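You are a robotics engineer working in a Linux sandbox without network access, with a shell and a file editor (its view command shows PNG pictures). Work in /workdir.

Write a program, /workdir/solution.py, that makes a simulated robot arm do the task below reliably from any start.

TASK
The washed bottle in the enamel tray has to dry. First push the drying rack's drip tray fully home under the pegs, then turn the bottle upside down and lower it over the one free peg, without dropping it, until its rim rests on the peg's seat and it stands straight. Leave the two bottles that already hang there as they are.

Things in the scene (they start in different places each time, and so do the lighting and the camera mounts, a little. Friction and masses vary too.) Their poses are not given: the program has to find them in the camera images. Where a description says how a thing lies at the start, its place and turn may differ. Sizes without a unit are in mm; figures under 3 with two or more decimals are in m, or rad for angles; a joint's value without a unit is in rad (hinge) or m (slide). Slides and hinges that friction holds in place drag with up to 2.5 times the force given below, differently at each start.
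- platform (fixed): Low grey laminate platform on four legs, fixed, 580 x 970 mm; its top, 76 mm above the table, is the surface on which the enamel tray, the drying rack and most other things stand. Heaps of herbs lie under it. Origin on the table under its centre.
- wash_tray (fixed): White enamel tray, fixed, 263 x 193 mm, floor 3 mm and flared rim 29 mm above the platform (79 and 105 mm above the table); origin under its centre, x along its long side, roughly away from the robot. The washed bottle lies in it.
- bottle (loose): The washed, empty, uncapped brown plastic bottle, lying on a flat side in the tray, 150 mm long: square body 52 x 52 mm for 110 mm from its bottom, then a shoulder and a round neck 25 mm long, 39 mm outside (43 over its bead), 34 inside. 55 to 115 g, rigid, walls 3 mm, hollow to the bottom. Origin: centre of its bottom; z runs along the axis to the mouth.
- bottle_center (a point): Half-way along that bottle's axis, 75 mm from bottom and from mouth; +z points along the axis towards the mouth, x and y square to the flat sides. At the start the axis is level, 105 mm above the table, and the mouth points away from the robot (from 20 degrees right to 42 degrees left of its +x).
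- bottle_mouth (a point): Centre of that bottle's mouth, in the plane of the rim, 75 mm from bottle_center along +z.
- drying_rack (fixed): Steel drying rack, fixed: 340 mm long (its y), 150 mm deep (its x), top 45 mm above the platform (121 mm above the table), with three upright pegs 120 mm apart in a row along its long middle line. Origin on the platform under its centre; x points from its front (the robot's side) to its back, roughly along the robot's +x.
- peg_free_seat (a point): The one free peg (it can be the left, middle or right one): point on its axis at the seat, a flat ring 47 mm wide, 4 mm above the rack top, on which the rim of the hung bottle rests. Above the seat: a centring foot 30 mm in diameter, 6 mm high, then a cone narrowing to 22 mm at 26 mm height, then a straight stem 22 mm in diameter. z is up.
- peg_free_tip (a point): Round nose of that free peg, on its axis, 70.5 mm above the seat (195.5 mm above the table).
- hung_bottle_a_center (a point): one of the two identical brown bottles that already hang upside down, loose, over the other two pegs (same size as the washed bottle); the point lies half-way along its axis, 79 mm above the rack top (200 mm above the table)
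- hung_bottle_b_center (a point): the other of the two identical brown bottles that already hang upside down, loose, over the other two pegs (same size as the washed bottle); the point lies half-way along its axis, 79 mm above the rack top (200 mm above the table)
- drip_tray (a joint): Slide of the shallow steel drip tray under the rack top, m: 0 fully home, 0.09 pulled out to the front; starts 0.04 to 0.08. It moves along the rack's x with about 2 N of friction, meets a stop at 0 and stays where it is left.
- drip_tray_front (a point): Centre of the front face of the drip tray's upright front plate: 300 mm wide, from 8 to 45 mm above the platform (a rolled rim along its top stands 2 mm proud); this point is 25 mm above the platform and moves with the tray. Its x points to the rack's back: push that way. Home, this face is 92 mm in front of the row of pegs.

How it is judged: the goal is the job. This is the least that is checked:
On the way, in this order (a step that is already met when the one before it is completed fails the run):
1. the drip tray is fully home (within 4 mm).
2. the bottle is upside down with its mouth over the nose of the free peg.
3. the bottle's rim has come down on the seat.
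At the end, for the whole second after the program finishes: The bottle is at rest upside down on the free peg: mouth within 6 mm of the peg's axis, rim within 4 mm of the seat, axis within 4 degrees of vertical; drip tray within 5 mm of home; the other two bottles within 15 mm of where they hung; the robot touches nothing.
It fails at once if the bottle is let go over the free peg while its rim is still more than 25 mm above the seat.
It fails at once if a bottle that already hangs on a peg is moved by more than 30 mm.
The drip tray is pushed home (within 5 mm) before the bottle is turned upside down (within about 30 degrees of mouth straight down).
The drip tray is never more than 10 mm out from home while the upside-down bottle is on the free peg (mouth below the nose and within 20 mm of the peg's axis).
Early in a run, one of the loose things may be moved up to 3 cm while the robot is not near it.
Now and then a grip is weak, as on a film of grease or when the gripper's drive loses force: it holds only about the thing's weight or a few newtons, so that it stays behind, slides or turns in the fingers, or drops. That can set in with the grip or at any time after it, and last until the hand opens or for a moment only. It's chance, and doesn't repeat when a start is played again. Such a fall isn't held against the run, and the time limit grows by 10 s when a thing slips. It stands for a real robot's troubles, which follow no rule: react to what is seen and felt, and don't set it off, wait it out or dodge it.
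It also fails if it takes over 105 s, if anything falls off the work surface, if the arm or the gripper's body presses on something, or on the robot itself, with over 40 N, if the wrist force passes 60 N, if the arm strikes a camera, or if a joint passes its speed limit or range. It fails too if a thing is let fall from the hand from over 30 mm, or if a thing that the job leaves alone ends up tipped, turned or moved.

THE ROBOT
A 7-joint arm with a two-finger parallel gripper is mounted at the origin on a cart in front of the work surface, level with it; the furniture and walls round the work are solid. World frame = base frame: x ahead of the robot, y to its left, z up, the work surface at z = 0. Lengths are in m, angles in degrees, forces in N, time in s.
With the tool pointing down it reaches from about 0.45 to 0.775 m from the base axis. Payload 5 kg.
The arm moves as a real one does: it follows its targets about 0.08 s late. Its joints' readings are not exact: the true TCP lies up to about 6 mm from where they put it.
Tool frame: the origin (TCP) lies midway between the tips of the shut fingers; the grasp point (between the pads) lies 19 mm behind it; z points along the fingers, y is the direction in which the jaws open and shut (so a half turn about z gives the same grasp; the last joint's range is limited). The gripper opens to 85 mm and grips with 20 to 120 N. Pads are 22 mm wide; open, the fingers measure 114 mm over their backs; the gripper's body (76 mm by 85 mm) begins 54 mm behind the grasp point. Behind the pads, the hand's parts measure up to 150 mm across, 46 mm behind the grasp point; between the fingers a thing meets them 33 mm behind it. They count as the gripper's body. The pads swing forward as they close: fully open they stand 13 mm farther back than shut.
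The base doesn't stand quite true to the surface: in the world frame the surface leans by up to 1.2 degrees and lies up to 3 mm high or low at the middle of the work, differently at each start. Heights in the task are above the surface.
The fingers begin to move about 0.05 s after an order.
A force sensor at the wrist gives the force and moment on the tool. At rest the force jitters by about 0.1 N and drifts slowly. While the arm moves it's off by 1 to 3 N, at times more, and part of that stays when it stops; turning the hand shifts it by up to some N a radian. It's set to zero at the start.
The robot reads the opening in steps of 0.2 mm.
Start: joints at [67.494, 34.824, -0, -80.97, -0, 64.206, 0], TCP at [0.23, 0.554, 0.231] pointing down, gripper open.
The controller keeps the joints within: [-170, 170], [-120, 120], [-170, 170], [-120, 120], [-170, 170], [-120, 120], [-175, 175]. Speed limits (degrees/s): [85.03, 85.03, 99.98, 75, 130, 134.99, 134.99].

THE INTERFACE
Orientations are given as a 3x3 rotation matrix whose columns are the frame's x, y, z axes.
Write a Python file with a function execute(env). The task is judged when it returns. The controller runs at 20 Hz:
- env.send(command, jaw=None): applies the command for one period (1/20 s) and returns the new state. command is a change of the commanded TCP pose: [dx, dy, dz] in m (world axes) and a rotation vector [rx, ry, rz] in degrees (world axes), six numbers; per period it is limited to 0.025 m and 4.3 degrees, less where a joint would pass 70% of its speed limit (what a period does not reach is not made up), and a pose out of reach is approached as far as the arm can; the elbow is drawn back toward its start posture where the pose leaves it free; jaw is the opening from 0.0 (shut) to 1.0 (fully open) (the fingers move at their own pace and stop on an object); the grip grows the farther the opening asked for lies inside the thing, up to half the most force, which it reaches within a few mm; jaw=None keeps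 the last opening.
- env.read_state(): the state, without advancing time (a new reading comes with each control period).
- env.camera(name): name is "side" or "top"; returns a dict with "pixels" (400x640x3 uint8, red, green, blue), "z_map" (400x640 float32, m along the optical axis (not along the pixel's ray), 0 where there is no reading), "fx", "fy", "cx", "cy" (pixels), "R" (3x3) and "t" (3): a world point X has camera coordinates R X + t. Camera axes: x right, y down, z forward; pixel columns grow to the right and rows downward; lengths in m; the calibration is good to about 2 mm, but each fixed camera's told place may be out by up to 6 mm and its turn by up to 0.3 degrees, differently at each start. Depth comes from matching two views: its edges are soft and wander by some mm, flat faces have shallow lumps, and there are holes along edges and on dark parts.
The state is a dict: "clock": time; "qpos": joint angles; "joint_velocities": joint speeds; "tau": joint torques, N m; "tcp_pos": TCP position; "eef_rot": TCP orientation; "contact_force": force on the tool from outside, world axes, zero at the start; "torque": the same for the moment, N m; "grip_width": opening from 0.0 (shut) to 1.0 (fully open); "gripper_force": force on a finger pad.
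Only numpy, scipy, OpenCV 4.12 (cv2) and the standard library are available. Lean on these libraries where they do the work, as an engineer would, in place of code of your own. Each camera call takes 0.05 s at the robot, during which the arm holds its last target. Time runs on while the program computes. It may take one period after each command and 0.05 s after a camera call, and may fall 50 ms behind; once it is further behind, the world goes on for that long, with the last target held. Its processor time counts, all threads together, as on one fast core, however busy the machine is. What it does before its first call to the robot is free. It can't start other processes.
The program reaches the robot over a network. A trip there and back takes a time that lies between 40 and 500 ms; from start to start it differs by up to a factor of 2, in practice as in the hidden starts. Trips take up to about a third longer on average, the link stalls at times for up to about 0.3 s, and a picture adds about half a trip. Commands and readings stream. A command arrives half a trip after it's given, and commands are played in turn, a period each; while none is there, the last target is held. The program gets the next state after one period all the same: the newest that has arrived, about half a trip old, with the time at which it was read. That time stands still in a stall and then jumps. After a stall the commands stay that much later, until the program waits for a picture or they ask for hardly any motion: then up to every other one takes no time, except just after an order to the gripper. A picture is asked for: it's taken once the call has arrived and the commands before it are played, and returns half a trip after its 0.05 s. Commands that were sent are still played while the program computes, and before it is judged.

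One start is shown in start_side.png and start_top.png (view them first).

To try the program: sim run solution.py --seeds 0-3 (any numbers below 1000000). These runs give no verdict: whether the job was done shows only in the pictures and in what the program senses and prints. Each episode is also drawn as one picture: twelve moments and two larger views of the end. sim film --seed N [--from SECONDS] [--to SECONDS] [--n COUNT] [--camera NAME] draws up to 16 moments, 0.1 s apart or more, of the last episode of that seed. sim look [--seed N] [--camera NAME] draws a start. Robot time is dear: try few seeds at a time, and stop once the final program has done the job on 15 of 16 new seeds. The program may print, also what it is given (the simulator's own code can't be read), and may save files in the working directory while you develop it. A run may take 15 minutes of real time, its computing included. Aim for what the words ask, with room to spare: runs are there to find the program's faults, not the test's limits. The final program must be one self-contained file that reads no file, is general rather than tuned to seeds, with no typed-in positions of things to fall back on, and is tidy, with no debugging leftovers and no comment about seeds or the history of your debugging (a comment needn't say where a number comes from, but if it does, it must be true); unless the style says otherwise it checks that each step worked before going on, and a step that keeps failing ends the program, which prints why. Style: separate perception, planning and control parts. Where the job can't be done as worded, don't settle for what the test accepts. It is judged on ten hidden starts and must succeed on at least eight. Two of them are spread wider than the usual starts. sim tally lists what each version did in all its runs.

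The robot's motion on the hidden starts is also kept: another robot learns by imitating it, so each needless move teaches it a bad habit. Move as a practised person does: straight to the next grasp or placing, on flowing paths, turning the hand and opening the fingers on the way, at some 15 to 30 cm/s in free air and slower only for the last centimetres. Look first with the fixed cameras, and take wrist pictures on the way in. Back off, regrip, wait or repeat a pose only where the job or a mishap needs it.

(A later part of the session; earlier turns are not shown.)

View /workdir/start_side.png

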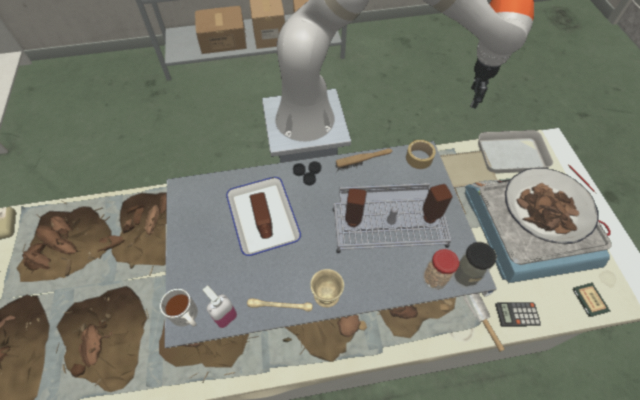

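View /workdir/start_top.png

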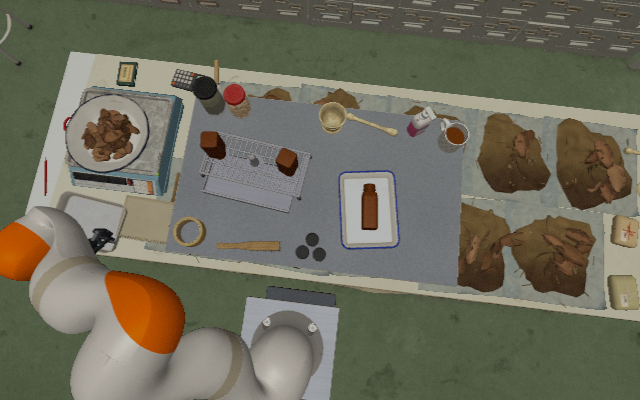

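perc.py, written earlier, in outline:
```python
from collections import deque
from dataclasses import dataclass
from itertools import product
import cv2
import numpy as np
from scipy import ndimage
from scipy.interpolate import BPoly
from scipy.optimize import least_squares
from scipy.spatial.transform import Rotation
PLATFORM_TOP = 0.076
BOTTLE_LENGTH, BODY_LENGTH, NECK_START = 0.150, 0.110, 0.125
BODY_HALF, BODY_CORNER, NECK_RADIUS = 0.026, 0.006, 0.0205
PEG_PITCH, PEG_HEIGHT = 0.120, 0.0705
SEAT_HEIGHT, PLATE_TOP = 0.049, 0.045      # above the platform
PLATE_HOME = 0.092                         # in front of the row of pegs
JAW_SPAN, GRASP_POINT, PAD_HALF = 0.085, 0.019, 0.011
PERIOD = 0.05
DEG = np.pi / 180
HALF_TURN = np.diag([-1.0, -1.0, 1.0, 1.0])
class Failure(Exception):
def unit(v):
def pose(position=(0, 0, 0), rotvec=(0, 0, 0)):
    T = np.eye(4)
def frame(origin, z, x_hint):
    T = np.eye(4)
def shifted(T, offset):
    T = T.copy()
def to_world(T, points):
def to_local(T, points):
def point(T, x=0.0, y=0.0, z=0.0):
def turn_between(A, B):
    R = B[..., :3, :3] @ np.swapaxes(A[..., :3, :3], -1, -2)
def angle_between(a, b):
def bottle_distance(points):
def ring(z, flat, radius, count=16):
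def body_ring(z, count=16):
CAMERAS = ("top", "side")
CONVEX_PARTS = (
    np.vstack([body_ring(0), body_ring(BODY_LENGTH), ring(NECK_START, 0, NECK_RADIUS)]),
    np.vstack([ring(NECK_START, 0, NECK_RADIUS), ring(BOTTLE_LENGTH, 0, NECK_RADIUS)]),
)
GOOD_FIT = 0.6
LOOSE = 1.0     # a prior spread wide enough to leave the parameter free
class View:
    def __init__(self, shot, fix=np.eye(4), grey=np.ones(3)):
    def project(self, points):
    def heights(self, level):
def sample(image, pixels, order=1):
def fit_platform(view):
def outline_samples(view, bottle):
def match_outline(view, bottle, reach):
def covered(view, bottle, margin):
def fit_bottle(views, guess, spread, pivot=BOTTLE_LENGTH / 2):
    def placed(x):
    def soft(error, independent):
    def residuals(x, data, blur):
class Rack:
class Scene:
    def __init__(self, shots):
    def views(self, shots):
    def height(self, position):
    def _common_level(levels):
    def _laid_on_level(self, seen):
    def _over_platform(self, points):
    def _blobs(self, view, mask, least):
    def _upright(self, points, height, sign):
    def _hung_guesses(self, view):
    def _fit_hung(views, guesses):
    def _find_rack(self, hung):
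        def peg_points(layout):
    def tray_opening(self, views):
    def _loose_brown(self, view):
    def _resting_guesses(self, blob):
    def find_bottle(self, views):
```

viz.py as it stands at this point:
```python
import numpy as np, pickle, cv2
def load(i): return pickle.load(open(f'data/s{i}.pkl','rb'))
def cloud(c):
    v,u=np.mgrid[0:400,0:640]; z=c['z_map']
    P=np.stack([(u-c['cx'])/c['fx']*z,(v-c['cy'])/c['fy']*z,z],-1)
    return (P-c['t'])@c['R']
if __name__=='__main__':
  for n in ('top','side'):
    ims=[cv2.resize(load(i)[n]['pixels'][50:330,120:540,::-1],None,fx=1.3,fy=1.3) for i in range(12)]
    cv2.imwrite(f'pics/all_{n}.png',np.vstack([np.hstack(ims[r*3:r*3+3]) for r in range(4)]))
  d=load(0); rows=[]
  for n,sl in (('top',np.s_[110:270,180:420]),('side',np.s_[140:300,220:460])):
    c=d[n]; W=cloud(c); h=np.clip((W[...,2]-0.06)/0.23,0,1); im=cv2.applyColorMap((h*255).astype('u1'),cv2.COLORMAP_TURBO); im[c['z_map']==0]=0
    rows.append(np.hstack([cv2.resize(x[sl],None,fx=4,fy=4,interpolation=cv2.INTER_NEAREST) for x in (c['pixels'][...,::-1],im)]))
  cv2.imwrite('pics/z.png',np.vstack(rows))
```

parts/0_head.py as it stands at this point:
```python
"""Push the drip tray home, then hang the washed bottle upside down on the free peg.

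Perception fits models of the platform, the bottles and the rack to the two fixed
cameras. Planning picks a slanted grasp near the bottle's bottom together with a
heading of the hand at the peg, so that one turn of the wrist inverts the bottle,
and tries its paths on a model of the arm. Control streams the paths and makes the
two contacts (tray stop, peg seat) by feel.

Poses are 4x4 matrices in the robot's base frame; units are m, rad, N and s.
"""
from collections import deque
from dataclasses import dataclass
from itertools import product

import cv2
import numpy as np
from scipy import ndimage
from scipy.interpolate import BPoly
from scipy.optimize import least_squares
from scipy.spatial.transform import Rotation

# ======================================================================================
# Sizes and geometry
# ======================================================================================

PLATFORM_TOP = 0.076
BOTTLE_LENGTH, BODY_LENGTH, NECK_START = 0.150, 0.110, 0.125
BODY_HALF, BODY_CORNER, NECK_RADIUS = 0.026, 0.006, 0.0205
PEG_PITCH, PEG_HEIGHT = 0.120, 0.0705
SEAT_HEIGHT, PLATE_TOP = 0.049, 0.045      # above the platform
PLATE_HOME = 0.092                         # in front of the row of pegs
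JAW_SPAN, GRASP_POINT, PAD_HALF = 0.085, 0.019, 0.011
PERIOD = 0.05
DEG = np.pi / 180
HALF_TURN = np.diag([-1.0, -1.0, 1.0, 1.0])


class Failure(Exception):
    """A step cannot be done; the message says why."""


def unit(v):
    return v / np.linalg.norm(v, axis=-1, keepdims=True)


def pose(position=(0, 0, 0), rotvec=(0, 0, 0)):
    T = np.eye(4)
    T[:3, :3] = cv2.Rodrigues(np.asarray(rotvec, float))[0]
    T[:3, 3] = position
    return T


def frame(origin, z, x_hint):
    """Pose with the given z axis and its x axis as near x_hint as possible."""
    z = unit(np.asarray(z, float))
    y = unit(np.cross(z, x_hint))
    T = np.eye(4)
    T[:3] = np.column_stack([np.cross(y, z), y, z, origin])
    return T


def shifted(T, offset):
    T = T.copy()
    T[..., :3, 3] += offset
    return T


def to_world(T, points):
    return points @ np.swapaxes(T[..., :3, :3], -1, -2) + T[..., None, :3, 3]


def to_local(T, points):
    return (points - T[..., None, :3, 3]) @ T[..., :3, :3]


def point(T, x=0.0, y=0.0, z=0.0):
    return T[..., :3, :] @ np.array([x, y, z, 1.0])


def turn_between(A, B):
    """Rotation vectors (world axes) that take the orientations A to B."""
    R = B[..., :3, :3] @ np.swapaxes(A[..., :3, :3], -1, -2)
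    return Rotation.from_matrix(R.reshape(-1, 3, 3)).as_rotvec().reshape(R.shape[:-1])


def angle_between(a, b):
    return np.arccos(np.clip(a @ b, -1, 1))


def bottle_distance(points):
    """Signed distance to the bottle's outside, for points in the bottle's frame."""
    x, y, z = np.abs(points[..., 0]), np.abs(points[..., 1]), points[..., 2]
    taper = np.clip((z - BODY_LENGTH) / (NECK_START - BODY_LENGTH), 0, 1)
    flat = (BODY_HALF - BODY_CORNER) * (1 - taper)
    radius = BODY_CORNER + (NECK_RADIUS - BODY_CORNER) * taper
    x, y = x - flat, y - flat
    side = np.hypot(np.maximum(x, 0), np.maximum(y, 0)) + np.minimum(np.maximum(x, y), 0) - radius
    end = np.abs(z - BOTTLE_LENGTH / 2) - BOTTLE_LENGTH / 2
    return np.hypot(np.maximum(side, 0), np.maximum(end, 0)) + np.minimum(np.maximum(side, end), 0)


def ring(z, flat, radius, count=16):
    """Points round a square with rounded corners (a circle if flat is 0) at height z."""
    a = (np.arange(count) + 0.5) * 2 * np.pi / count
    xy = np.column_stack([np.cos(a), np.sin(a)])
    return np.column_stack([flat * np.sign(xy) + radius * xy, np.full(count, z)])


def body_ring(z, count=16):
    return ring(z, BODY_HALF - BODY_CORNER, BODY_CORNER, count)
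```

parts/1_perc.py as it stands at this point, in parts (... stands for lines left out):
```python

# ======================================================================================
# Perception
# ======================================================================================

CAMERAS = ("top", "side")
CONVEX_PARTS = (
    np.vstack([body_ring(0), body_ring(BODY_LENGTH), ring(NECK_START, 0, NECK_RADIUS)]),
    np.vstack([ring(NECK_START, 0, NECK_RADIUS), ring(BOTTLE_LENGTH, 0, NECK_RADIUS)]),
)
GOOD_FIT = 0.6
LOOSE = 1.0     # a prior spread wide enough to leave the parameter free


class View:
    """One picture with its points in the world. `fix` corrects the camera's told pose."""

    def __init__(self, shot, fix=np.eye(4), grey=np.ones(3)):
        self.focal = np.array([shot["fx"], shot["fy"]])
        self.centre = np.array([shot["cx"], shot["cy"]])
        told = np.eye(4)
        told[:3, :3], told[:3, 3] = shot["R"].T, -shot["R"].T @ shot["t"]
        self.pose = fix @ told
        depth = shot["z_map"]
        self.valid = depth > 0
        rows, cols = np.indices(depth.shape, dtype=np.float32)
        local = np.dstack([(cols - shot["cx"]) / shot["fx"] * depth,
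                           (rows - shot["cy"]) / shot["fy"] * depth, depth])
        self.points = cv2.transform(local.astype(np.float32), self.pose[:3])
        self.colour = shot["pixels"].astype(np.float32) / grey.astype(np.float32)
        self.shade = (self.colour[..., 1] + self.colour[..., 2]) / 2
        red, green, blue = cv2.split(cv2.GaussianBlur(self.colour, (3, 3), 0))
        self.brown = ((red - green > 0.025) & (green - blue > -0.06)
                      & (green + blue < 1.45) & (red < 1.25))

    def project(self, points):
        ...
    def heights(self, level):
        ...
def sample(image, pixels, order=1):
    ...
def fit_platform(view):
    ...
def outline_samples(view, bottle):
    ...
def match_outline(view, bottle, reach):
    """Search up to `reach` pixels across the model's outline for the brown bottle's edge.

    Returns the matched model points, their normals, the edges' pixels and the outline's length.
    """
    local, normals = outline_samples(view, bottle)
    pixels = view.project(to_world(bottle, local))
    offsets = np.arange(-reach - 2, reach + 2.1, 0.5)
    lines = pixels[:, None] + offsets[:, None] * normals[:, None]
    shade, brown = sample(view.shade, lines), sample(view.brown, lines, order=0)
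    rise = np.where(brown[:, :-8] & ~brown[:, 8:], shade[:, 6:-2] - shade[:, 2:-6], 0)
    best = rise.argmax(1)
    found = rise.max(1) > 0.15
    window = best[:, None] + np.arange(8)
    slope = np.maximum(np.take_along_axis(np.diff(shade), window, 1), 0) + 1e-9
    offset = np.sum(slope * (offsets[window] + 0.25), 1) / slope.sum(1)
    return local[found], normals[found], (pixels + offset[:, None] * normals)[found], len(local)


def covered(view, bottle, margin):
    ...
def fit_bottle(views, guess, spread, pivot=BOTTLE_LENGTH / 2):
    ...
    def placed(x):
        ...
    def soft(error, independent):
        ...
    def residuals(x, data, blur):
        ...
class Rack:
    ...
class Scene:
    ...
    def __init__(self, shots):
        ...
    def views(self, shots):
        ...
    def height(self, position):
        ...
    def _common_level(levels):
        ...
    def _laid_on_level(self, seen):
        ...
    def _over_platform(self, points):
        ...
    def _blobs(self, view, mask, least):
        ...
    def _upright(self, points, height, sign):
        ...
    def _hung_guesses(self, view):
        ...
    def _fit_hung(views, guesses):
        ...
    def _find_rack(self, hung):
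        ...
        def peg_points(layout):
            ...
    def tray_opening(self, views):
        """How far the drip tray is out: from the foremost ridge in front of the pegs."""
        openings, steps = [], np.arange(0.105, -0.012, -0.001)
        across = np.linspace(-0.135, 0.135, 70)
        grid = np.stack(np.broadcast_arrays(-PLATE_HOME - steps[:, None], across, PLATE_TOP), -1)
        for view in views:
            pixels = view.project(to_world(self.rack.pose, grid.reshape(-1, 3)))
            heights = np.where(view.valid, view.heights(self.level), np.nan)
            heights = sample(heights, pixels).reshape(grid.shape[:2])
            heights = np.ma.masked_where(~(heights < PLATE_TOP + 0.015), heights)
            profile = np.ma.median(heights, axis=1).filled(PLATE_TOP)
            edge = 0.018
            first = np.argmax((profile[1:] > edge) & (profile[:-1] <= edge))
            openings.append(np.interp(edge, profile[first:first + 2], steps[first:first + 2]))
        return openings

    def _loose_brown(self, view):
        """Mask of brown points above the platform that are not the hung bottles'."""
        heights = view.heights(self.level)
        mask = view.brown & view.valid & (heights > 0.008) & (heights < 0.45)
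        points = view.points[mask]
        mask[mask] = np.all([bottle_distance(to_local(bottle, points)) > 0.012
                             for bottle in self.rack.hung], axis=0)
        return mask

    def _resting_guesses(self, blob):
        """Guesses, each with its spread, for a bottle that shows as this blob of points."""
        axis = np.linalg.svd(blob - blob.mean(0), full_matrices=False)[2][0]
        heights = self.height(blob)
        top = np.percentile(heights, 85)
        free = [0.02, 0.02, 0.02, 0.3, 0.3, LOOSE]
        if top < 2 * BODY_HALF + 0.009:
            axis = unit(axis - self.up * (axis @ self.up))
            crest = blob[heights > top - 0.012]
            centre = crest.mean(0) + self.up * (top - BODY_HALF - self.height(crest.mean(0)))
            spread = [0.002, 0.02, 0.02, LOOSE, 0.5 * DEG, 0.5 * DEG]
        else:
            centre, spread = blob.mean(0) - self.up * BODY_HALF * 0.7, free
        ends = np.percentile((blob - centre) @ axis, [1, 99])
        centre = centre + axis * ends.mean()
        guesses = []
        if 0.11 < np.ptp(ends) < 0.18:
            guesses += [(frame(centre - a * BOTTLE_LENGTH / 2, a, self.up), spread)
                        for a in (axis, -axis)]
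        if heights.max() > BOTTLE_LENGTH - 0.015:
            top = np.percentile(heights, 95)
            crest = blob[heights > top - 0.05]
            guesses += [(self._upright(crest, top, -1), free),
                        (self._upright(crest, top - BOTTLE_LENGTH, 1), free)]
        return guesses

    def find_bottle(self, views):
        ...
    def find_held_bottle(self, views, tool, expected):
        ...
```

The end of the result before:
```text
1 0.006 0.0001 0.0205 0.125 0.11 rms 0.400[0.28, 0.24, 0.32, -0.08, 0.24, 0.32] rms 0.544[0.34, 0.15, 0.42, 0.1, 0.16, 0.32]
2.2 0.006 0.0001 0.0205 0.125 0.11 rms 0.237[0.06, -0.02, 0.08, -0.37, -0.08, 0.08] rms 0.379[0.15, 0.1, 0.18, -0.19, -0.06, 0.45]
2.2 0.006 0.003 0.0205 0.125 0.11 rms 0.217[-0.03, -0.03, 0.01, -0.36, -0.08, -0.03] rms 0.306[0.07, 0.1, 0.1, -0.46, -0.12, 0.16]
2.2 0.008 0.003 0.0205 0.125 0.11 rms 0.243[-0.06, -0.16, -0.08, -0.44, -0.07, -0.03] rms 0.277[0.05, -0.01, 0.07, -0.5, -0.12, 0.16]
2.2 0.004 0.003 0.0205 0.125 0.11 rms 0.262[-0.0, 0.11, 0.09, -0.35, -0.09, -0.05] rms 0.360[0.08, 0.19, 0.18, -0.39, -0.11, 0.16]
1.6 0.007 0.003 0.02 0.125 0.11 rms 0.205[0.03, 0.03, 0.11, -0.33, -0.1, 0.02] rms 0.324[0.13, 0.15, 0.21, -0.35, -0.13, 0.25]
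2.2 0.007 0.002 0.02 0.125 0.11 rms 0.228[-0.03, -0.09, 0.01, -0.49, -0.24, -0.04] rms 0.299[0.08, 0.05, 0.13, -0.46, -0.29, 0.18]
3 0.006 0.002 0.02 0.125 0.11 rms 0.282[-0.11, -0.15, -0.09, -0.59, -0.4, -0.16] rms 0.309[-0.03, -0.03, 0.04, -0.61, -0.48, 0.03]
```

```bash
cd /workdir; python3 - <<'E'
s=open('parts/0_head.py').read()
s=s.replace("0.026, 0.006, 0.0205","0.026, 0.007, 0.0205")
open('parts/0_head.py','w').write(s)
s=open('parts/1_perc.py').read()
s=s.replace('''    np.vstack([body_ring(0), body_ring(BODY_LENGTH), ring(NECK_START, 0, NECK_RADIUS)]),
''','''    np.vstack([ring(0, BODY_HALF - BODY_CORNER, BODY_CORNER - 0.003), body_ring(0.003),
               body_ring(BODY_LENGTH), ring(0.119, 0.012, 0.012), ring(NECK_START, 0, NECK_RADIUS)]),
''')
s=s.replace("np.diff(shade), window","np.diff(shade ** GAMMA), window")
s=s.replace("GOOD_FIT = 0.6\n","GAMMA = 2.2     # edges are blurred in linear light\nGOOD_FIT = 0.6\n")
s=s.replace("        return openings\n","        return float(np.mean(openings)) - 0.001\n")
s=s.replace('''    def _loose_brown(self''','''    def fixed_points(self, bottle):
        """Points of what stands on and round the platform, less the bottles and the drip tray."""
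        clouds = []
        for view in self.first:
            heights = cv2.medianBlur(np.where(view.valid, view.heights(self.level), 0), 3)
            steady = np.abs(view.heights(self.level) - heights) < 0.01
            clouds.append(view.points[view.valid & steady & (heights > 0.009) & (heights < 0.22)])
        cloud = np.vstack(clouds).astype(float)
        x, y, _ = to_local(self.rack.pose, cloud).T
        front = -PLATE_HOME - self.tray_opening(self.first) - 0.008
        keep = ~((x > front) & (x < -PLATE_HOME) & (np.abs(y) < 0.16))
        for b in self.rack.hung + [bottle]:
            keep &= bottle_distance(to_local(b, cloud)) > 0.014
        keep &= np.array([cv2.pointPolygonTest(self.outline, p, False) > 0
                          for p in cloud[:, :2].tolist()]) | (self.height(cloud) < 0.08)
        return cloud[keep]

    def _loose_brown(self''')
open('parts/1_perc.py','w').write(s)
E
cat > parts/2_plan.py <<'E'

# ======================================================================================
# Planning
# ======================================================================================

SHOULDER, UPPER_ARM, FOREARM, HAND = np.array([0, 0, 0.36]), 0.42, 0.40, 0.2994
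JOINT_RANGE = np.array([155, 105, 60, 118.2, 155, 110, 167]) * DEG     # inside the true limits
JOINT_SPEED = np.array([85, 85, 100, 75, 130, 135, 135]) * DEG * 0.55
ELBOW_PULL = 0.5 * np.array([0, 0, 1, 0, 1, 0, 0])    # the controller's pull to zero, per second
SPEED, TURN_SPEED, SIDEWAYS_ACCELERATION, RAMP_TIME = 0.28, 70 * DEG, 0.4, 0.55
FREE_MARGIN = 0.02
ARCHES = ((0.02, 0.04), (0.07, 0.09), (0.13, 0.16), (0.2, 0.24))    # rise and drop of a curve
GRASP_HOVER, LIFT, MOUTH_HOVER = 0.075, 0.03, 0.022
RELEASE_OPENING = 0.066
PUSH_HEIGHT, PUSH_GAP = 0.028, 0.008


def forward(q):
    """Tool poses and Jacobians for a batch of joint vectors."""
    x, y, z = np.broadcast_to(np.eye(3)[:, None], (3, len(q), 3))
    position, axes, origins = np.broadcast_to(SHOULDER, x.shape), [], []
    for k, (c, s) in enumerate(zip(np.cos(q.T)[..., None], np.sin(q.T)[..., None])):
        origins.append(position)
        if k % 2 == 0:
            axes.append(z)
            x, y = c * x + s * y, c * y - s * x
        else:
            sign = -1 if k == 3 else 1
            axes.append(sign * y)
            x, z = c * x - sign * s * z, c * z + sign * s * x
            position = position + z * (UPPER_ARM, FOREARM, HAND)[k // 2]
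    axes, origins = np.stack(axes, 1), np.stack(origins, 1)
    jacobian = np.concatenate([np.cross(axes, position[:, None] - origins), axes], 2)
    return np.stack([-x, -y, z, position], 2), jacobian.transpose(0, 2, 1)


def track(q, paths, duration):
    """Joint paths the controller makes of tool paths: least motion, elbow drawn back."""
    q = np.broadcast_to(q, (len(paths), 7))
    joints, stray = [], np.zeros(len(paths))
    for goal in paths.transpose(1, 0, 2, 3):
        for pull in (duration / paths.shape[1], 0):
            T, J = forward(q)
            spin = goal[:, :3, :3] @ T[:, :, :3].transpose(0, 2, 1)
            spin = (spin - spin.transpose(0, 2, 1))[:, (2, 0, 1), (1, 2, 0)] / 2
            error = np.concatenate([goal[:, :3, 3] - T[:, :, 3], spin], 1)[..., None]
            drift = (-pull * ELBOW_PULL * q)[..., None]
            Jt = J.transpose(0, 2, 1)
            step = drift + Jt @ np.linalg.solve(J @ Jt + 1e-5 * np.eye(6), error - J @ drift)
            q = q + step[..., 0]
        stray = np.maximum(stray, np.abs(error).max((1, 2)))
        joints.append(q)
    joints = np.stack(joints, 1)
    allowed = np.maximum(JOINT_RANGE, np.abs(joints[:, :1]) + 0.2 * DEG)
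    return joints, (np.abs(joints) < allowed).all((1, 2)) & (stray < 0.05)


def wrist_polar(wrist):
    offset = wrist - SHOULDER
    return np.stack([np.arctan2(offset[..., 1], offset[..., 0]),
                     np.linalg.norm(offset, axis=-1), offset[..., 2]], -1)


def reach_cost(tools):
    """0 for poses in easy reach, rising as the elbow nears its limits, infinite beyond."""
    span = np.linalg.norm(point(tools, z=-HAND) - SHOULDER, axis=-1)
    cosine = (span ** 2 - UPPER_ARM ** 2 - FOREARM ** 2) / (2 * UPPER_ARM * FOREARM)
    elbow = np.arccos(np.clip(cosine, -1, 1)) / DEG
    cost = (np.maximum(elbow - 112, 0) / 5) ** 2 + (np.maximum(50 - elbow, 0) / 20) ** 2
    return np.where((elbow < 117.3) & (elbow > 25), cost, np.inf)


def curves(starts, goals, arches, long_way, count=32):
    """Paths that leave and arrive vertically while the hand turns about one axis.

    The wrist moves on a Bezier curve in (bearing, distance from the shoulder, height),
    which keeps it within the elbow's range.
    """
    a, b = point(starts, z=-HAND), point(goals, z=-HAND)
    rise, drop = np.eye(3)[2] * arches.T[..., None]
    control = wrist_polar(np.stack([a, a + rise, b + drop, b]))
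    u = np.linspace(0, 1, count)
    bearing, span, height = BPoly(control[:, None], [0, 1])(u).transpose(2, 1, 0)
    radius = np.sqrt(np.maximum(span ** 2 - height ** 2, 0.01))
    wrist = SHOULDER + np.stack([radius * np.cos(bearing), radius * np.sin(bearing), height], -1)
    turn = turn_between(starts, goals)
    angle = np.linalg.norm(turn, axis=1, keepdims=True) + 1e-9
    turn = np.where(long_way[:, None], turn * (1 - 2 * np.pi / angle), turn)
    turns = turn[:, None] * (u * u * (3 - 2 * u))[:, None]
    paths = np.tile(np.eye(4), (len(starts), count, 1, 1))
    paths[..., :3, :3] = (Rotation.from_rotvec(turns.reshape(-1, 3)).as_matrix()
                          .reshape(-1, count, 3, 3) @ starts[:, None, :3, :3])
    paths[..., :3, 3] = wrist + HAND * paths[..., :3, 2]
    return paths


def bend(*offsets, count=7):
    """Points along the Bezier curve with these control points."""
    return BPoly(np.array(offsets, float)[:, None], [0, 1])(np.linspace(0, 1, count))


def along(T, offsets):
    return shifted(np.tile(T[..., None, :, :], (len(offsets), 1, 1)), offsets)


def glide(start, goal, drop=(0, 0, 0), count=12):
    """A short path from one pose to another that comes in along -drop."""
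    u = np.linspace(0, 1, count)
    travel = goal[:3, 3] - start[:3, 3]
    path = along(start, bend((0, 0, 0), travel + drop, travel, count=count))
    turns = turn_between(start, goal) * (u * (2 - u))[:, None]
    path[:, :3, :3] = Rotation.from_rotvec(turns).as_matrix() @ start[:3, :3]
    return path


def step_times(paths, joints, speed=SPEED):
    """Least time for each step of the paths under the limits on speed and turning."""
    steps = np.diff(paths[..., :3, 3], axis=-2)
    length = np.linalg.norm(steps, axis=-1)
    heading = steps / (length[..., None] + 1e-9)
    veer = np.linalg.norm(np.gradient(heading, axis=-2), axis=-1)
    turn = np.linalg.norm(np.diff(paths[..., :3, :3], axis=-3), axis=(-1, -2)) / np.sqrt(2)
    limits = np.stack([length / speed, turn / TURN_SPEED,
                       np.sqrt(length * veer / SIDEWAYS_ACCELERATION),
                       (np.abs(np.diff(joints, axis=-2)) / JOINT_SPEED).max(-1)])
    return np.sum(limits ** 6, axis=0) ** (1 / 6) + 1e-6


def schedule(q, path, speed=SPEED, end_speed=0.0):
    """One pose per control period along a path, from rest to rest or to `end_speed`."""
    joints, _ = track(q, path[None], 2.5)
    if end_speed:
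        left = np.linalg.norm(path[1:, :3, 3] - path[-1, :3, 3], axis=1)
        speed = np.minimum(speed, end_speed + 3 * left)
    marks = np.r_[0, np.cumsum(step_times(path, joints[0], speed))]
    count = int(np.ceil(marks[-1] / PERIOD))
    ramp = np.hanning(min(int(RAMP_TIME / PERIOD), count + 2) + 2)[1:-1]
    rate = np.convolve(np.ones(count + (len(ramp) if end_speed else 0)), ramp / ramp.sum())
    progress = np.cumsum(rate) * marks[-1] / count
    progress = np.minimum(progress[progress < marks[-1] + 1e-6], marks[-1])
    poses = np.tile(np.eye(4), (len(progress), 1, 1))
    poses[:, :3, 3] = make_interp_spline(marks, path[:, :3, 3], k=1)(progress)
    poses[:, :3, :3] = Slerp(marks, Rotation.from_matrix(path[:, :3, :3]))(progress).as_matrix()
    return poses


def hand_points(opening):
    """Points on the outside of the fingers, the gripper's body and the wrist (tool frame)."""
    def block(half_x, y_range, z_range):
        xs, ys, zs = (np.linspace(a, b, int(np.ceil(abs(b - a) / 0.014)) + 1)
                      for a, b in ((-half_x, half_x), y_range, z_range))
        grid = np.array(list(product(xs[[0, -1]], ys, zs)))
        return np.vstack([grid, grid * [1, -1, 1]])

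    half, tip = opening / 2, -0.013 * (opening / JAW_SPAN) ** 2.4
    body = [ring(z, 0, 1, 20) * [0.038, 0.043, 1] for z in np.linspace(-0.073, -0.16, 6)]
    wrist = [ring(z, 0, r, 20) for z, r in ((-0.17, 0.05), (-0.2, 0.055), (-0.235, 0.07),
                                            (-0.27, 0.075), (-0.3, 0.075), (-0.34, 0.07))]
    return np.vstack([block(PAD_HALF, (half, half + 0.0145), (tip, tip - 0.036)),
                      block(0.014, (half + 0.01, half + 0.0325), (tip - 0.043, tip - 0.056)),
                      block(0.014, (0.055, 0.068), (-0.085, -0.11)),
                      block(0.0195, (0.012, half + 0.012), (tip - 0.045, tip - 0.058)),
                      *body, *wrist])


SHUT_HAND, HOLDING_HAND, RELEASING_HAND, OPEN_HAND = map(
    hand_points, (0, 2 * BODY_HALF, RELEASE_OPENING, JAW_SPAN))
BOTTLE_POINTS = np.vstack([body_ring(z, 12) for z in np.linspace(0, BODY_LENGTH, 5)]
                          + [ring(z, 0, NECK_RADIUS, 12) for z in (0.135, BOTTLE_LENGTH)])


def loaded_hand(hold):
    """The hand's points together with those of a bottle held at `hold` (tool frame)."""
    return np.vstack([HOLDING_HAND, to_world(hold, BOTTLE_POINTS)])


class Obstacles:
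    """Distance from points to the platform, the things on it and the hung bottles."""
    CELL, RANGE = 0.005, 0.035
    THIN_RIMS = 0.005       # the soft depth shows thin rims lower than they are

    def __init__(self, scene, cloud):
        self.scene = scene
        self.low = np.r_[scene.outline.min(0) - 0.15, 0]
        shape = np.ceil((np.ptp(scene.outline, axis=0) + 0.3) / self.CELL).astype(int)
        cells = np.round((cloud[:, :2] - self.low[:2]) / self.CELL).astype(int)
        inside = ((cells >= 0) & (cells < shape)).all(1)
        tops = np.zeros(shape)
        np.maximum.at(tops, tuple(cells[inside].T), cloud[inside, 2] + self.THIN_RIMS)
        levels = np.arange(0, tops.max() + self.RANGE + self.CELL, self.CELL)
        flat = np.array([cv2.distanceTransform((tops < z).astype(np.uint8), cv2.DIST_L2, 5)
                         for z in levels])
        reach = int(round(self.RANGE / self.CELL))
        flat = np.minimum(flat, reach) ** 2
        field = flat.copy()
        for k in range(1, reach):
            np.minimum(field[k:], flat[:-k] + k * k, out=field[k:])
        self.field = (np.sqrt(field) * self.CELL).transpose(1, 2, 0)

    def to_hung(self, points):
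        return np.minimum(*(bottle_distance(to_local(b, points)) for b in self.scene.rack.hung))

    def to_things(self, points):
        cells = np.moveaxis((points - self.low) / self.CELL, -1, 0)
        return ndimage.map_coordinates(self.field, cells, order=1, cval=self.RANGE)

    def clearance(self, poses, shape):
        """Least distance of a shape (points in the moving frame) at each of the poses."""
        points = to_world(poses, shape)
        return np.minimum.reduce([self.to_things(points), self.to_hung(points),
                                  self.scene.height(points)]).min(-1)


@dataclass
class Push:
    path: np.ndarray        # ends PUSH_GAP in front of the plate
    direction: np.ndarray
    opening: float
    home: np.ndarray        # tool pose with the tray at its stop
    joints: np.ndarray
    way_out: np.ndarray


@dataclass
class Transfer:
    hold: np.ndarray        # the bottle's pose in the tool frame
    bottle: np.ndarray      # where the bottle is taken from
    goal: np.ndarray        # tool pose at the end of the carry
    to_peg: bool            # False: the bottle is only laid down where it can be gripped better

    @property
    def grasp(self):
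        return self.bottle @ np.linalg.inv(self.hold)


class Planner:
    STAY = np.zeros((1, 3))

    def __init__(self, scene, bottle):
        self.scene, self.rack, self.up = scene, scene.rack, scene.up
        self.obstacles = Obstacles(scene, scene.fixed_points(bottle))

    def rising(self, height):
        return bend((0, 0, 0), self.up * height, count=4)

    def _trials(self, q, starts, goals, arches, way_out, way_in):
        """Paths for each start and goal: every arch, turning either way; with their costs."""
        wide = np.linalg.norm(turn_between(starts, goals), axis=1) > 120 * DEG
        index, arch, long_way = np.array(
            [(k, a, way) for k in range(len(goals)) for a in range(len(arches))
             for way in range(1 + wide[k])]).T
        arches = np.array(arches)[arch] * [len(way_out) > 1, 1]
        first, last = along(starts[index], way_out), along(goals[index], way_in)
        paths = np.concatenate([first[:, :-1], curves(first[:, -1], last[:, 0], arches, long_way > 0),
                                last[:, 1:]], 1)
        joints, reached = track(np.broadcast_to(q, (len(goals), 7))[index], paths, 3.0)
        straight_wrist = np.maximum(1 - np.abs(joints[..., 5]).min(1) / (20 * DEG), 0)
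        strain = np.maximum(np.abs(joints[..., [2, 4, 5, 6]]) - JOINT_RANGE[[2, 4, 5, 6]]
                            + 25 * DEG, 0).max((1, 2)) / (25 * DEG)
        cost = step_times(paths, joints).sum(1) + 2 * straight_wrist + strain ** 2
        return index, paths, joints, np.where(reached, cost, np.inf)

    def _is_clear(self, path, shape, swing):
        """The path keeps its margin, which shrinks only towards ends that are close to things."""
        clearance = self.obstacles.clearance(path, shape)
        if swing:
            dangling = point(path, z=-GRASP_POINT)[:, None] - self.rising(0.13)
            clearance = np.minimum(clearance, self.obstacles.to_hung(dangling).min(1) - 0.015)
        needed = np.full(len(path), FREE_MARGIN)
        for end in (0, -1):
            away = np.linalg.norm(path[:, :3, 3] - path[end, :3, 3], axis=1)
            needed = np.minimum(needed, clearance[end] - 0.003 + 0.12 * away)
        return bool(np.all(clearance >= needed))

    def route(self, q, start, goal, shape, way_out=STAY, way_in=STAY, swing=False):
        """The quickest clear path and the joints at its end, or (None, None).

        With `swing` a bottle that swung down in the fingers would miss the hung ones too.
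        """
        _, paths, joints, cost = self._trials(q, start[None], goal[None], ARCHES, way_out, way_in)
        for k in np.argsort(cost):
            if np.isfinite(cost[k]) and self._is_clear(paths[k], shape, swing):
                return paths[k], joints[k, -1]
        return None, None

    def carry(self, q, start, transfer):
        way_in = self.STAY if transfer.to_peg else self.rising(2 * LIFT)[::-1]
        return self.route(q, start, transfer.goal, loaded_hand(transfer.hold), self.rising(LIFT),
                          way_in, swing=transfer.to_peg)

    def push(self, q, start, opening):
        """Push with the sides of the shut fingers, as near the plate's middle as is easy."""
        back = self.rack.pose[:3, 0]
        way_in = bend(-0.018 * back + 0.03 * self.up, -0.018 * back, (0, 0, 0))
        way_out = bend((0, 0, 0), -0.012 * back, -0.012 * back + 0.04 * self.up)
        options = []
        for across, lean, side in product(np.arange(-0.12, 0.121, 0.02), (0, 6, 12), (0, 10, -10)):
            fingers = [np.tan(lean * DEG), np.tan(side * DEG), -1]
            x = -PLATE_HOME - 0.002 - PAD_HALF
            home = self.rack.pose @ frame([x, across, PUSH_HEIGHT], fingers, [1, 0, 0])
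            ready = shifted(home, -back * (opening + PUSH_GAP))
            options.append((home, ready, 8 * abs(across) + 0.01 * lean + 0.06 * abs(side)))
        homes, readies, cost = map(np.array, zip(*options))
        entry = along(readies, way_in[::3])
        room = self.obstacles.clearance(entry, SHUT_HAND).min(1)
        beside = self.obstacles.to_hung(to_world(homes, SHUT_HAND)).min(1)
        cost = (cost + reach_cost(entry).max(1) + 200 * np.maximum(0.015 - room, 0)
                + 200 * np.maximum(0.022 - beside, 0))
        for k in np.argsort(cost)[:8]:
            for flip in (np.eye(4), HALF_TURN):
                path, joints = self.route(q, start, readies[k] @ flip, SHUT_HAND, way_in=way_in)
                if np.isfinite(cost[k]) and path is not None:
                    home = homes[k] @ flip
                    joints = track(joints, glide(path[-1], home)[None], 2.5)[0][0, -1]
                    return Push(path, back, opening, home, joints, way_out)
        raise Failure("the drip tray cannot be reached")

    def _grasps(self, q, start, way_out, bottle, slants, stations):
        """Reachable grasps as (hold, cost, joints); slanted ones point towards the mouth."""
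        tools = []
        for face, slant, station, flip in product(range(4), slants, stations, (np.eye(4), HALF_TURN)):
            s, c = np.sin(slant * DEG), np.cos(slant * DEG)
            pads = frame([0.005 * c, 0, station], [-c, 0, s], [s, 0, c])
            tools.append(pose(rotvec=[0, 0, face * np.pi / 2]) @ pads @ pose([0, 0, GRASP_POINT]) @ flip)
        grasps = bottle @ np.array(tools)
        cost = reach_cost(along(grasps, self.rising(GRASP_HOVER))).max(1)
        grasps, cost = (a[np.isfinite(cost) & (grasps[:, 2, 2] < -0.3)] for a in (grasps, cost))
        room = np.minimum(self.obstacles.clearance(grasps, OPEN_HAND),
                          self.obstacles.clearance(grasps, HOLDING_HAND))
        grasps, cost = (a[room > 0.003] for a in (grasps, cost + 200 * np.maximum(0.012 - room, 0)))
        if not len(grasps):
            return []
        index, _, joints, travel = self._trials(q, np.tile(start, (len(grasps), 1, 1)), grasps,
                                                ARCHES[1:2], way_out, self.rising(GRASP_HOVER)[::-1])
        best = [min(np.flatnonzero(index == k), key=travel.__getitem__) for k in range(len(grasps))]
        return [(np.linalg.inv(grasps[k]) @ bottle, cost[k] + travel[j], joints[j, -1])
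                for k, j in enumerate(best) if np.isfinite(travel[j])]

    def seated(self, hold, headings):
        """Tool poses that put a bottle held at `hold` on the seat, the hand pointing these ways."""
        ahead = hold[2, :3]
        bottles = [frame(self.rack.seat + self.up * BOTTLE_LENGTH, -self.up, [np.cos(a), np.sin(a), 0])
                   for a in headings]
        return np.array(bottles) @ np.linalg.inv(hold @ pose(rotvec=[0, 0, np.arctan2(ahead[1], ahead[0])]))

    def _placing_costs(self, tools):
        """Costs of seated tool poses: reach, and room for the fingers beside the hung bottles."""
        cost = reach_cost(along(tools, self.rising(PEG_HEIGHT + MOUTH_HOVER))).max(1)
        near = np.isfinite(cost)
        room = self.obstacles.clearance(tools[near], RELEASING_HAND)
        cost[near] += np.where(room > 0.006, 4 * (np.maximum(0.026 - room, 0) / 0.02) ** 2, np.inf)
        return cost

    def hover(self, seated):
        return shifted(seated, self.up * (PEG_HEIGHT + MOUTH_HOVER))

    def _choose(self, q, start, way_out, options):
        """The cheapest workable of (cost, transfer, joints at the grasp)."""
        if not options:
            return None
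        cost, transfers, joints = zip(*options)
        index, _, _, travel = self._trials(
            np.array(joints), np.array([t.grasp for t in transfers]),
            np.array([t.goal for t in transfers]), ARCHES[1:2], self.rising(LIFT), self.STAY)
        total = np.array(cost)[index] + travel
        for k in index[np.argsort(total)[:min(12, np.isfinite(total).sum())]]:
            transfer = transfers[k]
            if (self.carry(joints[k], transfer.grasp, transfer)[0] is not None and
                    self.approach(q, start, transfer, way_out) is not None):
                return transfer
        return None

    def approach(self, q, start, transfer, way_out):
        """Path to the pose above the grasp, or None."""
        above = shifted(transfer.grasp, self.up * GRASP_HOVER)
        return self.route(q, start, above, OPEN_HAND, way_out)[0]

    def _direct(self, q, start, way_out, bottle):
        headings, costs, options = np.arange(-100, 101, 4) * DEG, {}, []
        slants = [*range(10, 61, 5), 75]
        for hold, cost, joints in self._grasps(q, start, way_out, bottle, slants, [0.020]):
            tools, slant = self.seated(hold, headings), round(hold[2, 2], 3)
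            if slant not in costs:
                costs[slant] = self._placing_costs(tools)
            turn = np.linalg.norm(turn_between(bottle @ np.linalg.inv(hold), tools), axis=1)
            total = cost + costs[slant]
            ranked = [k for k in np.argsort(total + turn / TURN_SPEED) if np.isfinite(total[k])]
            options += [(total[k], Transfer(hold, bottle, self.hover(tools[k]), True), joints)
                        for k in ranked[:3] + ranked[4::4]]
        return self._choose(q, start, way_out, sorted(options, key=lambda o: o[0])[:160])

    def _lay_down_spots(self):
        """Poses of a bottle lying in a clear place, across the arm so that any slant is in reach."""
        low, high = self.scene.outline.min(0) + 0.12, self.scene.outline.max(0) - 0.12
        spots = []
        for x, y, side in product(*(np.arange(a, b, 0.03) for a, b in zip(low, high)), (1, -1)):
            if 0.54 < np.hypot(x, y) < 0.7:
                axis = unit(np.cross(self.up, [x, y, 0])) * side
                centre = np.array([x, y, 0]) + self.up * (BODY_HALF - self.scene.height([x, y, 0]))
                spots.append(frame(centre - axis * BOTTLE_LENGTH / 2, axis, self.up))
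        spots = np.array(spots)
        footprint = np.array(list(product([-0.02], np.linspace(-0.045, 0.045, 5),
                                          np.linspace(-0.02, BOTTLE_LENGTH, 9))))
        room = self.obstacles.to_things(to_world(spots, footprint)).min(1)
        return spots[room > min(0.015, room.max() - 0.003)]

    def _relay(self, q, start, way_out, bottle):
        spots, options = self._lay_down_spots(), []
        spots = spots[np.argsort(np.linalg.norm(spots[:, :3, 3] - bottle[:3, 3], axis=1))[:12]]
        for hold, cost, joints in self._grasps(q, start, way_out, bottle, (-40, -20, 0, 20),
                                               (0.03, 0.06, 0.09)):
            facing = pose(rotvec=[0, 0, np.arctan2(-hold[2, 1], -hold[2, 0])])
            tools = shifted(spots @ np.linalg.inv(hold @ facing), self.up * 0.012)
            total = cost + reach_cost(tools) + abs(hold[2, 2])
            options += [(c, Transfer(hold, bottle, tool, False), joints)
                        for c, tool in zip(total, tools) if np.isfinite(c)]
        return self._choose(q, start, way_out, sorted(options, key=lambda o: o[0])[:160])

    def transfer(self, q, start, way_out, bottle):
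        """How to take the bottle to the peg; failing that, to a place from where it can be."""
        plan = self._direct(q, start, way_out, bottle) or self._relay(q, start, way_out, bottle)
        if plan is None:
            raise Failure("the bottle lies where it cannot be gripped and carried")
        return plan

    def realign(self, q, start, hold):
        """Path to above the peg for a bottle that has moved in the fingers, or None."""
        tools = self.seated(hold, np.arange(-120, 121, 4) * DEG)
        cost = (self._placing_costs(tools)
                + np.linalg.norm(turn_between(start, tools), axis=1) / TURN_SPEED)
        for k in np.argsort(cost)[:min(8, np.isfinite(cost).sum())]:
            path, _ = self.route(q, start, self.hover(tools[k]), loaded_hand(hold), self.rising(0.005))
            if path is not None:
                return path
        return None

E
sed -i 's/^from scipy.interpolate import BPoly/from scipy.interpolate import BPoly, make_interp_spline/; s/import Rotation$/import Rotation, Slerp/' parts/0_head.py
cat parts/0_head.py parts/1_perc.py parts/2_plan.py > perc.py
cat > t4.py <<'E'
from perc import *
import time,sys
from viz import load
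np.set_printoptions(precision=0,suppress=True,linewidth=220)
def info(P,q,path,shape):
    s=schedule(q,path); j,ok=track(q,s[None],len(s)*.05); j=j[0]/DEG
    return j[-1]*DEG,'T %.1f ok %d end %s |max| %s minJ6 %.0f vmax %.2f zmax %.2f cl %.0f'%(len(s)*.05,ok[0],j[-1],abs(j).max(0),abs(j[:,5]).min(),(abs(np.diff(j,axis=0))*20*DEG/JOINT_SPEED*.55).max(),s[:,2,3].max(),1e3*P.obstacles.clearance(s[len(s)//4:-len(s)//4],shape).min())
if __name__=='__main__':
  for i in range(12):
    d=load(i); t=time.process_time(); S=Scene({n:d[n] for n in CAMERAS}); b=S.find_bottle(S.first); o=S.tray_opening(S.first); t1=time.process_time()
    P=Planner(S,b); t2=time.process_time(); q=d['state']['qpos']*DEG; T=np.eye(4); T[:3]=forward(q[None])[0][0]
    pu=P.push(q,T,o); t3=time.process_time(); tr=P.transfer(pu.joints,pu.home,pu.way_out,b); t4=time.process_time()
    print(i,'t %.2f %.2f %.2f %.2f'%(t1-t,t2-t1,t3-t2,t4-t3),'seat',S.rack.seat*1e3,'open %.1f'%(o*1e3),'h %.1f'%(1e3*S.height(b[:3,3])),'pushat',to_local(S.rack.pose,pu.home[None,:3,3])*1e3,pu.home[:3,2]*57,'peg' if tr.to_peg else 'RELAY','slant %.0f'%(np.arcsin(tr.hold[2,2])/DEG),'head %.0f'%(np.arctan2(tr.goal[1,2],tr.goal[0,2])/DEG),'room %.0f'%(1e3*P.obstacles.clearance(shifted(tr.goal,-S.up*.0925),RELEASING_HAND)),'groom %.0f'%(1e3*P.obstacles.clearance(tr.grasp,HOLDING_HAND)))
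    print('    push ',info(P,q,pu.path,SHUT_HAND)[1]); a=P.approach(pu.joints,pu.home,tr,pu.way_out); q,s=info(P,pu.joints,a,OPEN_HAND); print('    appr ',s)
    q,s=info(P,q,glide(a[-1],tr.grasp),OPEN_HAND); c,_=P.carry(q,tr.grasp,tr); print('    carry',info(P,q,c,loaded_hand(tr.hold))[1])
E
export OMP_NUM_THREADS=1 OPENBLAS_NUM_THREADS=1; python3 t4.py
```

```text
Traceback (most recent call last):
  File "/workdir/t4.py", line 12, in <module>
    pu=P.push(q,T,o); t3=time.process_time(); tr=P.transfer(pu.joints,pu.home,pu.way_out,b); t4=time.process_time()
                                                 ~~~~~~~~~~^^^^^^^^^^^^^^^^^^^^^^^^^^^^^^^^
  File "/workdir/perc.py", line 891, in transfer
    raise Failure("the bottle lies where it cannot be gripped and carried")
perc.Failure: the bottle lies where it cannot be gripped and carried
```

```bash
cd /workdir; wc -l parts/*; cat > t5.py <<'E'
from perc import *
from viz import load
np.set_printoptions(precision=2,suppress=True,linewidth=220)
d=load(0);S=Scene({n:d[n] for n in CAMERAS}); b=S.find_bottle(S.first); o=S.tray_opening(S.first)
P=Planner(S,b);q=d['state']['qpos']*DEG; T=np.eye(4); T[:3]=forward(q[None])[0][0]; pu=P.push(q,T,o)
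print(pu.joints/DEG,b)
g=P._grasps(pu.joints,pu.home,pu.way_out,b,range(10,61,5),[.02]); print(len(g),[(round(c,1),j/DEG) for h,c,j in g])
s,c=np.sin(.4),np.cos(.4); G=b@frame([0.005*c,0,.02],[-c,0,s],[s,0,c])@pose([0,0,GRASP_POINT])
pts=to_world(G,HOLDING_HAND); print(P.obstacles.to_things(pts).min(),S.height(pts).min())
cv2.imwrite('pics/z.png',cv2.resize(np.hstack([P.obstacles.field[::-1,::-1,k]/.035*255 for k in (18,24)]).astype('u1'),None,fx=3,fy=3,interpolation=0))
E
python3 t5.py
```

View /workdir/pics/z.png

```text
  111 parts/0_head.py
  357 parts/1_perc.py
  436 parts/2_plan.py
  904 total
[ 32.93  37.97  -4.66 -97.16   5.1   44.94  36.95] [[ 0.    0.79  0.62  0.41]
 [-0.02 -0.62  0.79 -0.36]
 [ 1.   -0.01  0.01  0.09]
 [ 0.    0.    0.    1.  ]]
0 []
0.0019688553 0.00595046099250201
```

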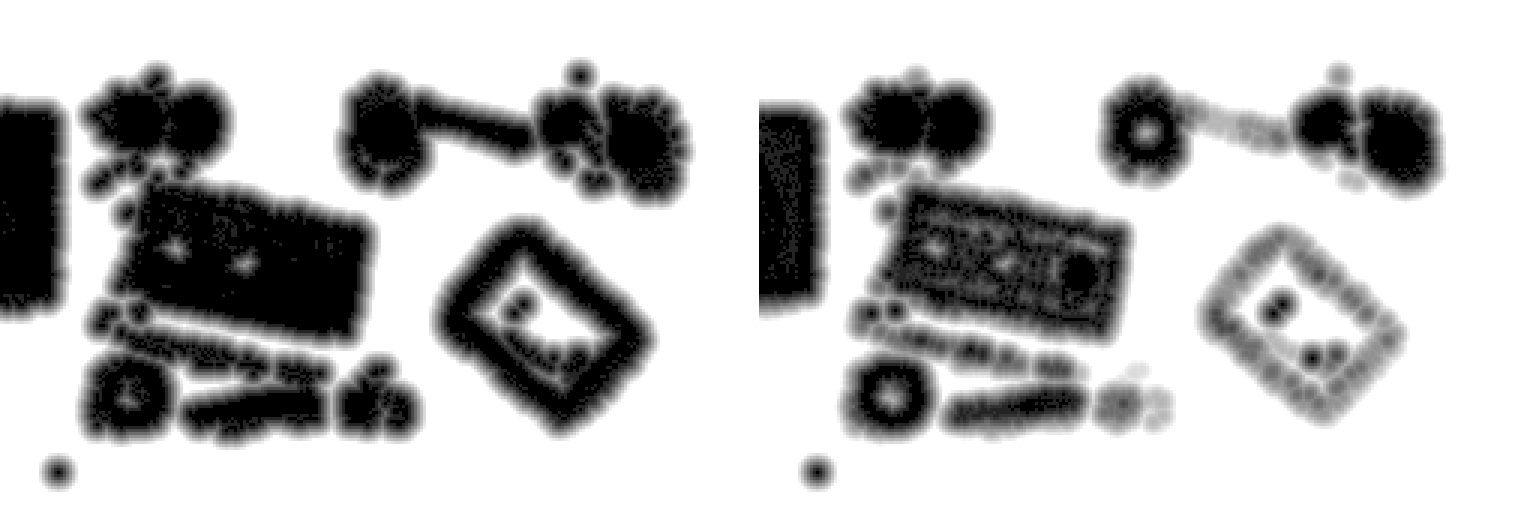

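```bash
cd /workdir; python3 - <<'E'
s=open('parts/1_perc.py').read()
a=s.index("        clouds = []\n"); b=s.index("    def _loose_brown(self")
s=s[:a]+'''        clouds = []
        for view, other in zip(self.first, self.first[::-1]):
            heights = view.heights(self.level)
            bottles = np.any([covered(view, b, 0) for b in self.rack.hung + [bottle]], axis=0)
            bottles = cv2.dilate(bottles.astype(np.uint8), np.ones((9, 9), np.uint8)) > 0
            points = view.points[view.valid & ~bottles & (heights > 0.009) & (heights < 0.2)]
            # Soft depth edges leave stray points in the air: the other camera sees past them.
            seen = sample(other.depth, other.project(points), order=0)
            clouds.append(points[seen < to_local(other.pose, points)[:, 2] + 0.015])
        cloud = np.vstack(clouds).astype(float)
        x, y, _ = to_local(self.rack.pose, cloud).T
        front = -PLATE_HOME - self.tray_opening(self.first) - 0.016
        return cloud[~((x > front) & (x < -PLATE_HOME) & (np.abs(y) < 0.165))
                     & (np.min([bottle_distance(to_local(b, cloud))
                                for b in self.rack.hung + [bottle]], axis=0) > 0.012)]

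'''+s[b:]
s=s.replace('        depth = shot["z_map"]\n','        self.depth = depth = shot["z_map"]\n')
s=s.replace('''            centre = crest.mean(0) + self.up * (top - BODY_HALF - self.height(crest.mean(0)))
            spread = [0.002, 0.02, 0.02, LOOSE, 0.5 * DEG, 0.5 * DEG]''','''            centre = crest.mean(0) + self.up * (LYING_HEIGHT - self.height(crest.mean(0)))
            spread = [0.0003, 0.02, 0.02, LOOSE, 0.1 * DEG, 0.1 * DEG]''')
s=s.replace("if top < 2 * BODY_HALF + 0.009:","if top < LYING_HEIGHT + BODY_HALF + 0.006:")
s=s.replace("GOOD_FIT = 0.6\n","GOOD_FIT = 0.6\nLYING_HEIGHT = BODY_HALF + 0.003    # of the axis of a bottle on the enamel tray's floor\n")
open('parts/1_perc.py','w').write(s)
E
cat parts/0_head.py parts/1_perc.py parts/2_plan.py > perc.py;export OMP_NUM_THREADS=1 OPENBLAS_NUM_THREADS=1; python3 t5.py; python3 t4.py
```

View /workdir/pics/z.png

```text
Traceback (most recent call last):
  File "/workdir/t5.py", line 5, in <module>
    P=Planner(S,b);q=d['state']['qpos']*DEG; T=np.eye(4); T[:3]=forward(q[None])[0][0]; pu=P.push(q,T,o)
                                                                                           ~~~~~~^^^^^^^
  File "/workdir/perc.py", line 786, in push
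    raise Failure("the drip tray cannot be reached")
perc.Failure: the drip tray cannot be reached
Traceback (most recent call last):
  File "/workdir/t4.py", line 12, in <module>
    pu=P.push(q,T,o); t3=time.process_time(); tr=P.transfer(pu.joints,pu.home,pu.way_out,b); t4=time.process_time()
  File "/workdir/perc.py", line 786, in push
    raise Failure("the drip tray cannot be reached")
perc.Failure: the drip tray cannot be reached
```

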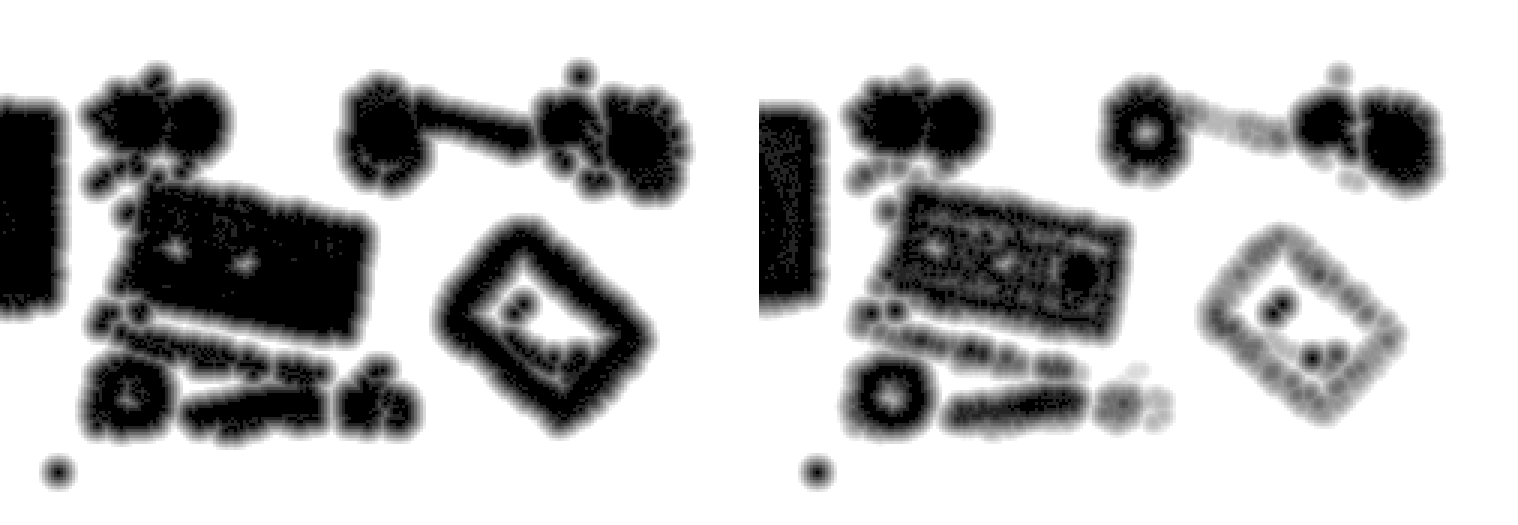

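```bash
cd /workdir; python3 - <<'E'
s=open('parts/1_perc.py').read()
s=s.replace('''    def fixed_points(self, bottle):
        """Points of what stands on and round the platform, less the bottles and the drip tray."""''','''    def fixed_points(self, bottle, tool):
        """Points of what stands on and round the platform, less bottles, drip tray and hand."""''')
a=s.index("        return cloud[~((x > front)"); b=s.index("    def _loose_brown(self")
s=s[:a]+'''        drip_tray = (x > front) & (x < -PLATE_HOME) & (np.abs(y) < 0.165)
        hand = np.linalg.norm(cloud - point(tool, z=-0.07), axis=1) < 0.11
        bottles = np.min([bottle_distance(to_local(b, cloud))
                          for b in self.rack.hung + [bottle]], axis=0) < 0.012
        return cloud[~(drip_tray | hand | bottles)]

'''+s[b:]
open('parts/1_perc.py','w').write(s)
s=open('parts/2_plan.py').read()
s=s.replace("def __init__(self, scene, bottle):","def __init__(self, scene, bottle, tool):").replace("fixed_points(bottle)","fixed_points(bottle, tool)")
s=s.replace('''        for k in np.argsort(cost):
            if np.isfinite(cost[k]) and self._is_clear(paths[k], shape, swing):''','''        curve = slice(len(way_out) - 1, paths.shape[1] - len(way_in) + 1)
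        for k in np.argsort(cost):
            if np.isfinite(cost[k]) and self._is_clear(paths[k, curve], shape, swing):''')
open('parts/2_plan.py','w').write(s)
E
sed -i "s/P=Planner(S,b);/P=Planner(S,b,frame(d['state']['tcp_pos'],[0,0,-1],[1,0,0]));/" t4.py t5.py
cat parts/0_head.py parts/1_perc.py parts/2_plan.py > perc.py;export OMP_NUM_THREADS=1 OPENBLAS_NUM_THREADS=1; python3 t5.py; python3 t4.py
```

```text
[  29.9    35.61   -4.95 -101.77    5.34   42.75   33.26] [[-0.43  0.9   0.07  0.77]
 [-0.9  -0.43  0.    0.26]
 [ 0.03 -0.06  1.    0.1 ]
 [ 0.    0.    0.    1.  ]]
0 []
0.0 -0.13956666882013588
0 t 0.42 0.08 0.05 0.11 seat [533.  53. 127.] open 56.8 h 18.5 pushat [[-105.   40.   28.]] [ -0.   1. -57.] RELAY slant -20 head -97 room -65 groom 31
    push  T 2.5 ok 1 end [  41.   31.  -12. -110.   11.   39.   33.] |max| [ 67.  35.  17. 112.  12.  64.  34.] minJ6 39 vmax 0.30 zmax 0.23 cl 35
    appr  T 3.6 ok 1 end [-10.  57.  22. -70.  68.  47.  68.] |max| [ 30.  57.  22. 103.  70.  68.  75.] minJ6 43 vmax 0.32 zmax 0.36 cl 35
    carry T 3.0 ok 1 end [  9.  55. -12. -69. -11.  60. 104.] |max| [ 15.  66.  31.  70.  65.  70. 104.] minJ6 41 vmax 0.42 zmax 0.25 cl 34
1 t 0.24 0.06 0.05 0.09 seat [604. 209. 123.] open 62.0 h 29.0 pushat [[-105.    0.   28.]] [ -1.   0. -57.] peg slant 15 head -12 room 17 groom 17
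    push  T 2.7 ok 1 end [  30.   32.  -10. -109.    9.   40.    4.] |max| [ 67.  35.  14. 112.  10.  64.   4.] minJ6 40 vmax 0.26 zmax 0.23 cl 35
    appr  T 2.8 ok 1 end [ -31.   25.    3. -111.   15.   36.  -57.] |max| [ 31.  38.   4. 111.  15.  49.  57.] minJ6 36 vmax 0.47 zmax 0.18 cl 35
    carry T 3.9 ok 1 end [  39.   26.   -2. -116. -113.   53.  -36.] |max| [ 39.  33.   6. 116. 113.  53.  60.] minJ6 26 vmax 0.41 zmax 0.44 cl 35
Traceback (most recent call last):
  File "/workdir/t4.py", line 12, in <module>
    pu=P.push(q,T,o); t3=time.process_time(); tr=P.transfer(pu.joints,pu.home,pu.way_out,b); t4=time.process_time()
                                                 ~~~~~~~~~~^^^^^^^^^^^^^^^^^^^^^^^^^^^^^^^^
  File "/workdir/perc.py", line 896, in transfer
    raise Failure("the bottle lies where it cannot be gripped and carried")
perc.Failure: the bottle lies where it cannot be gripped and carried
```

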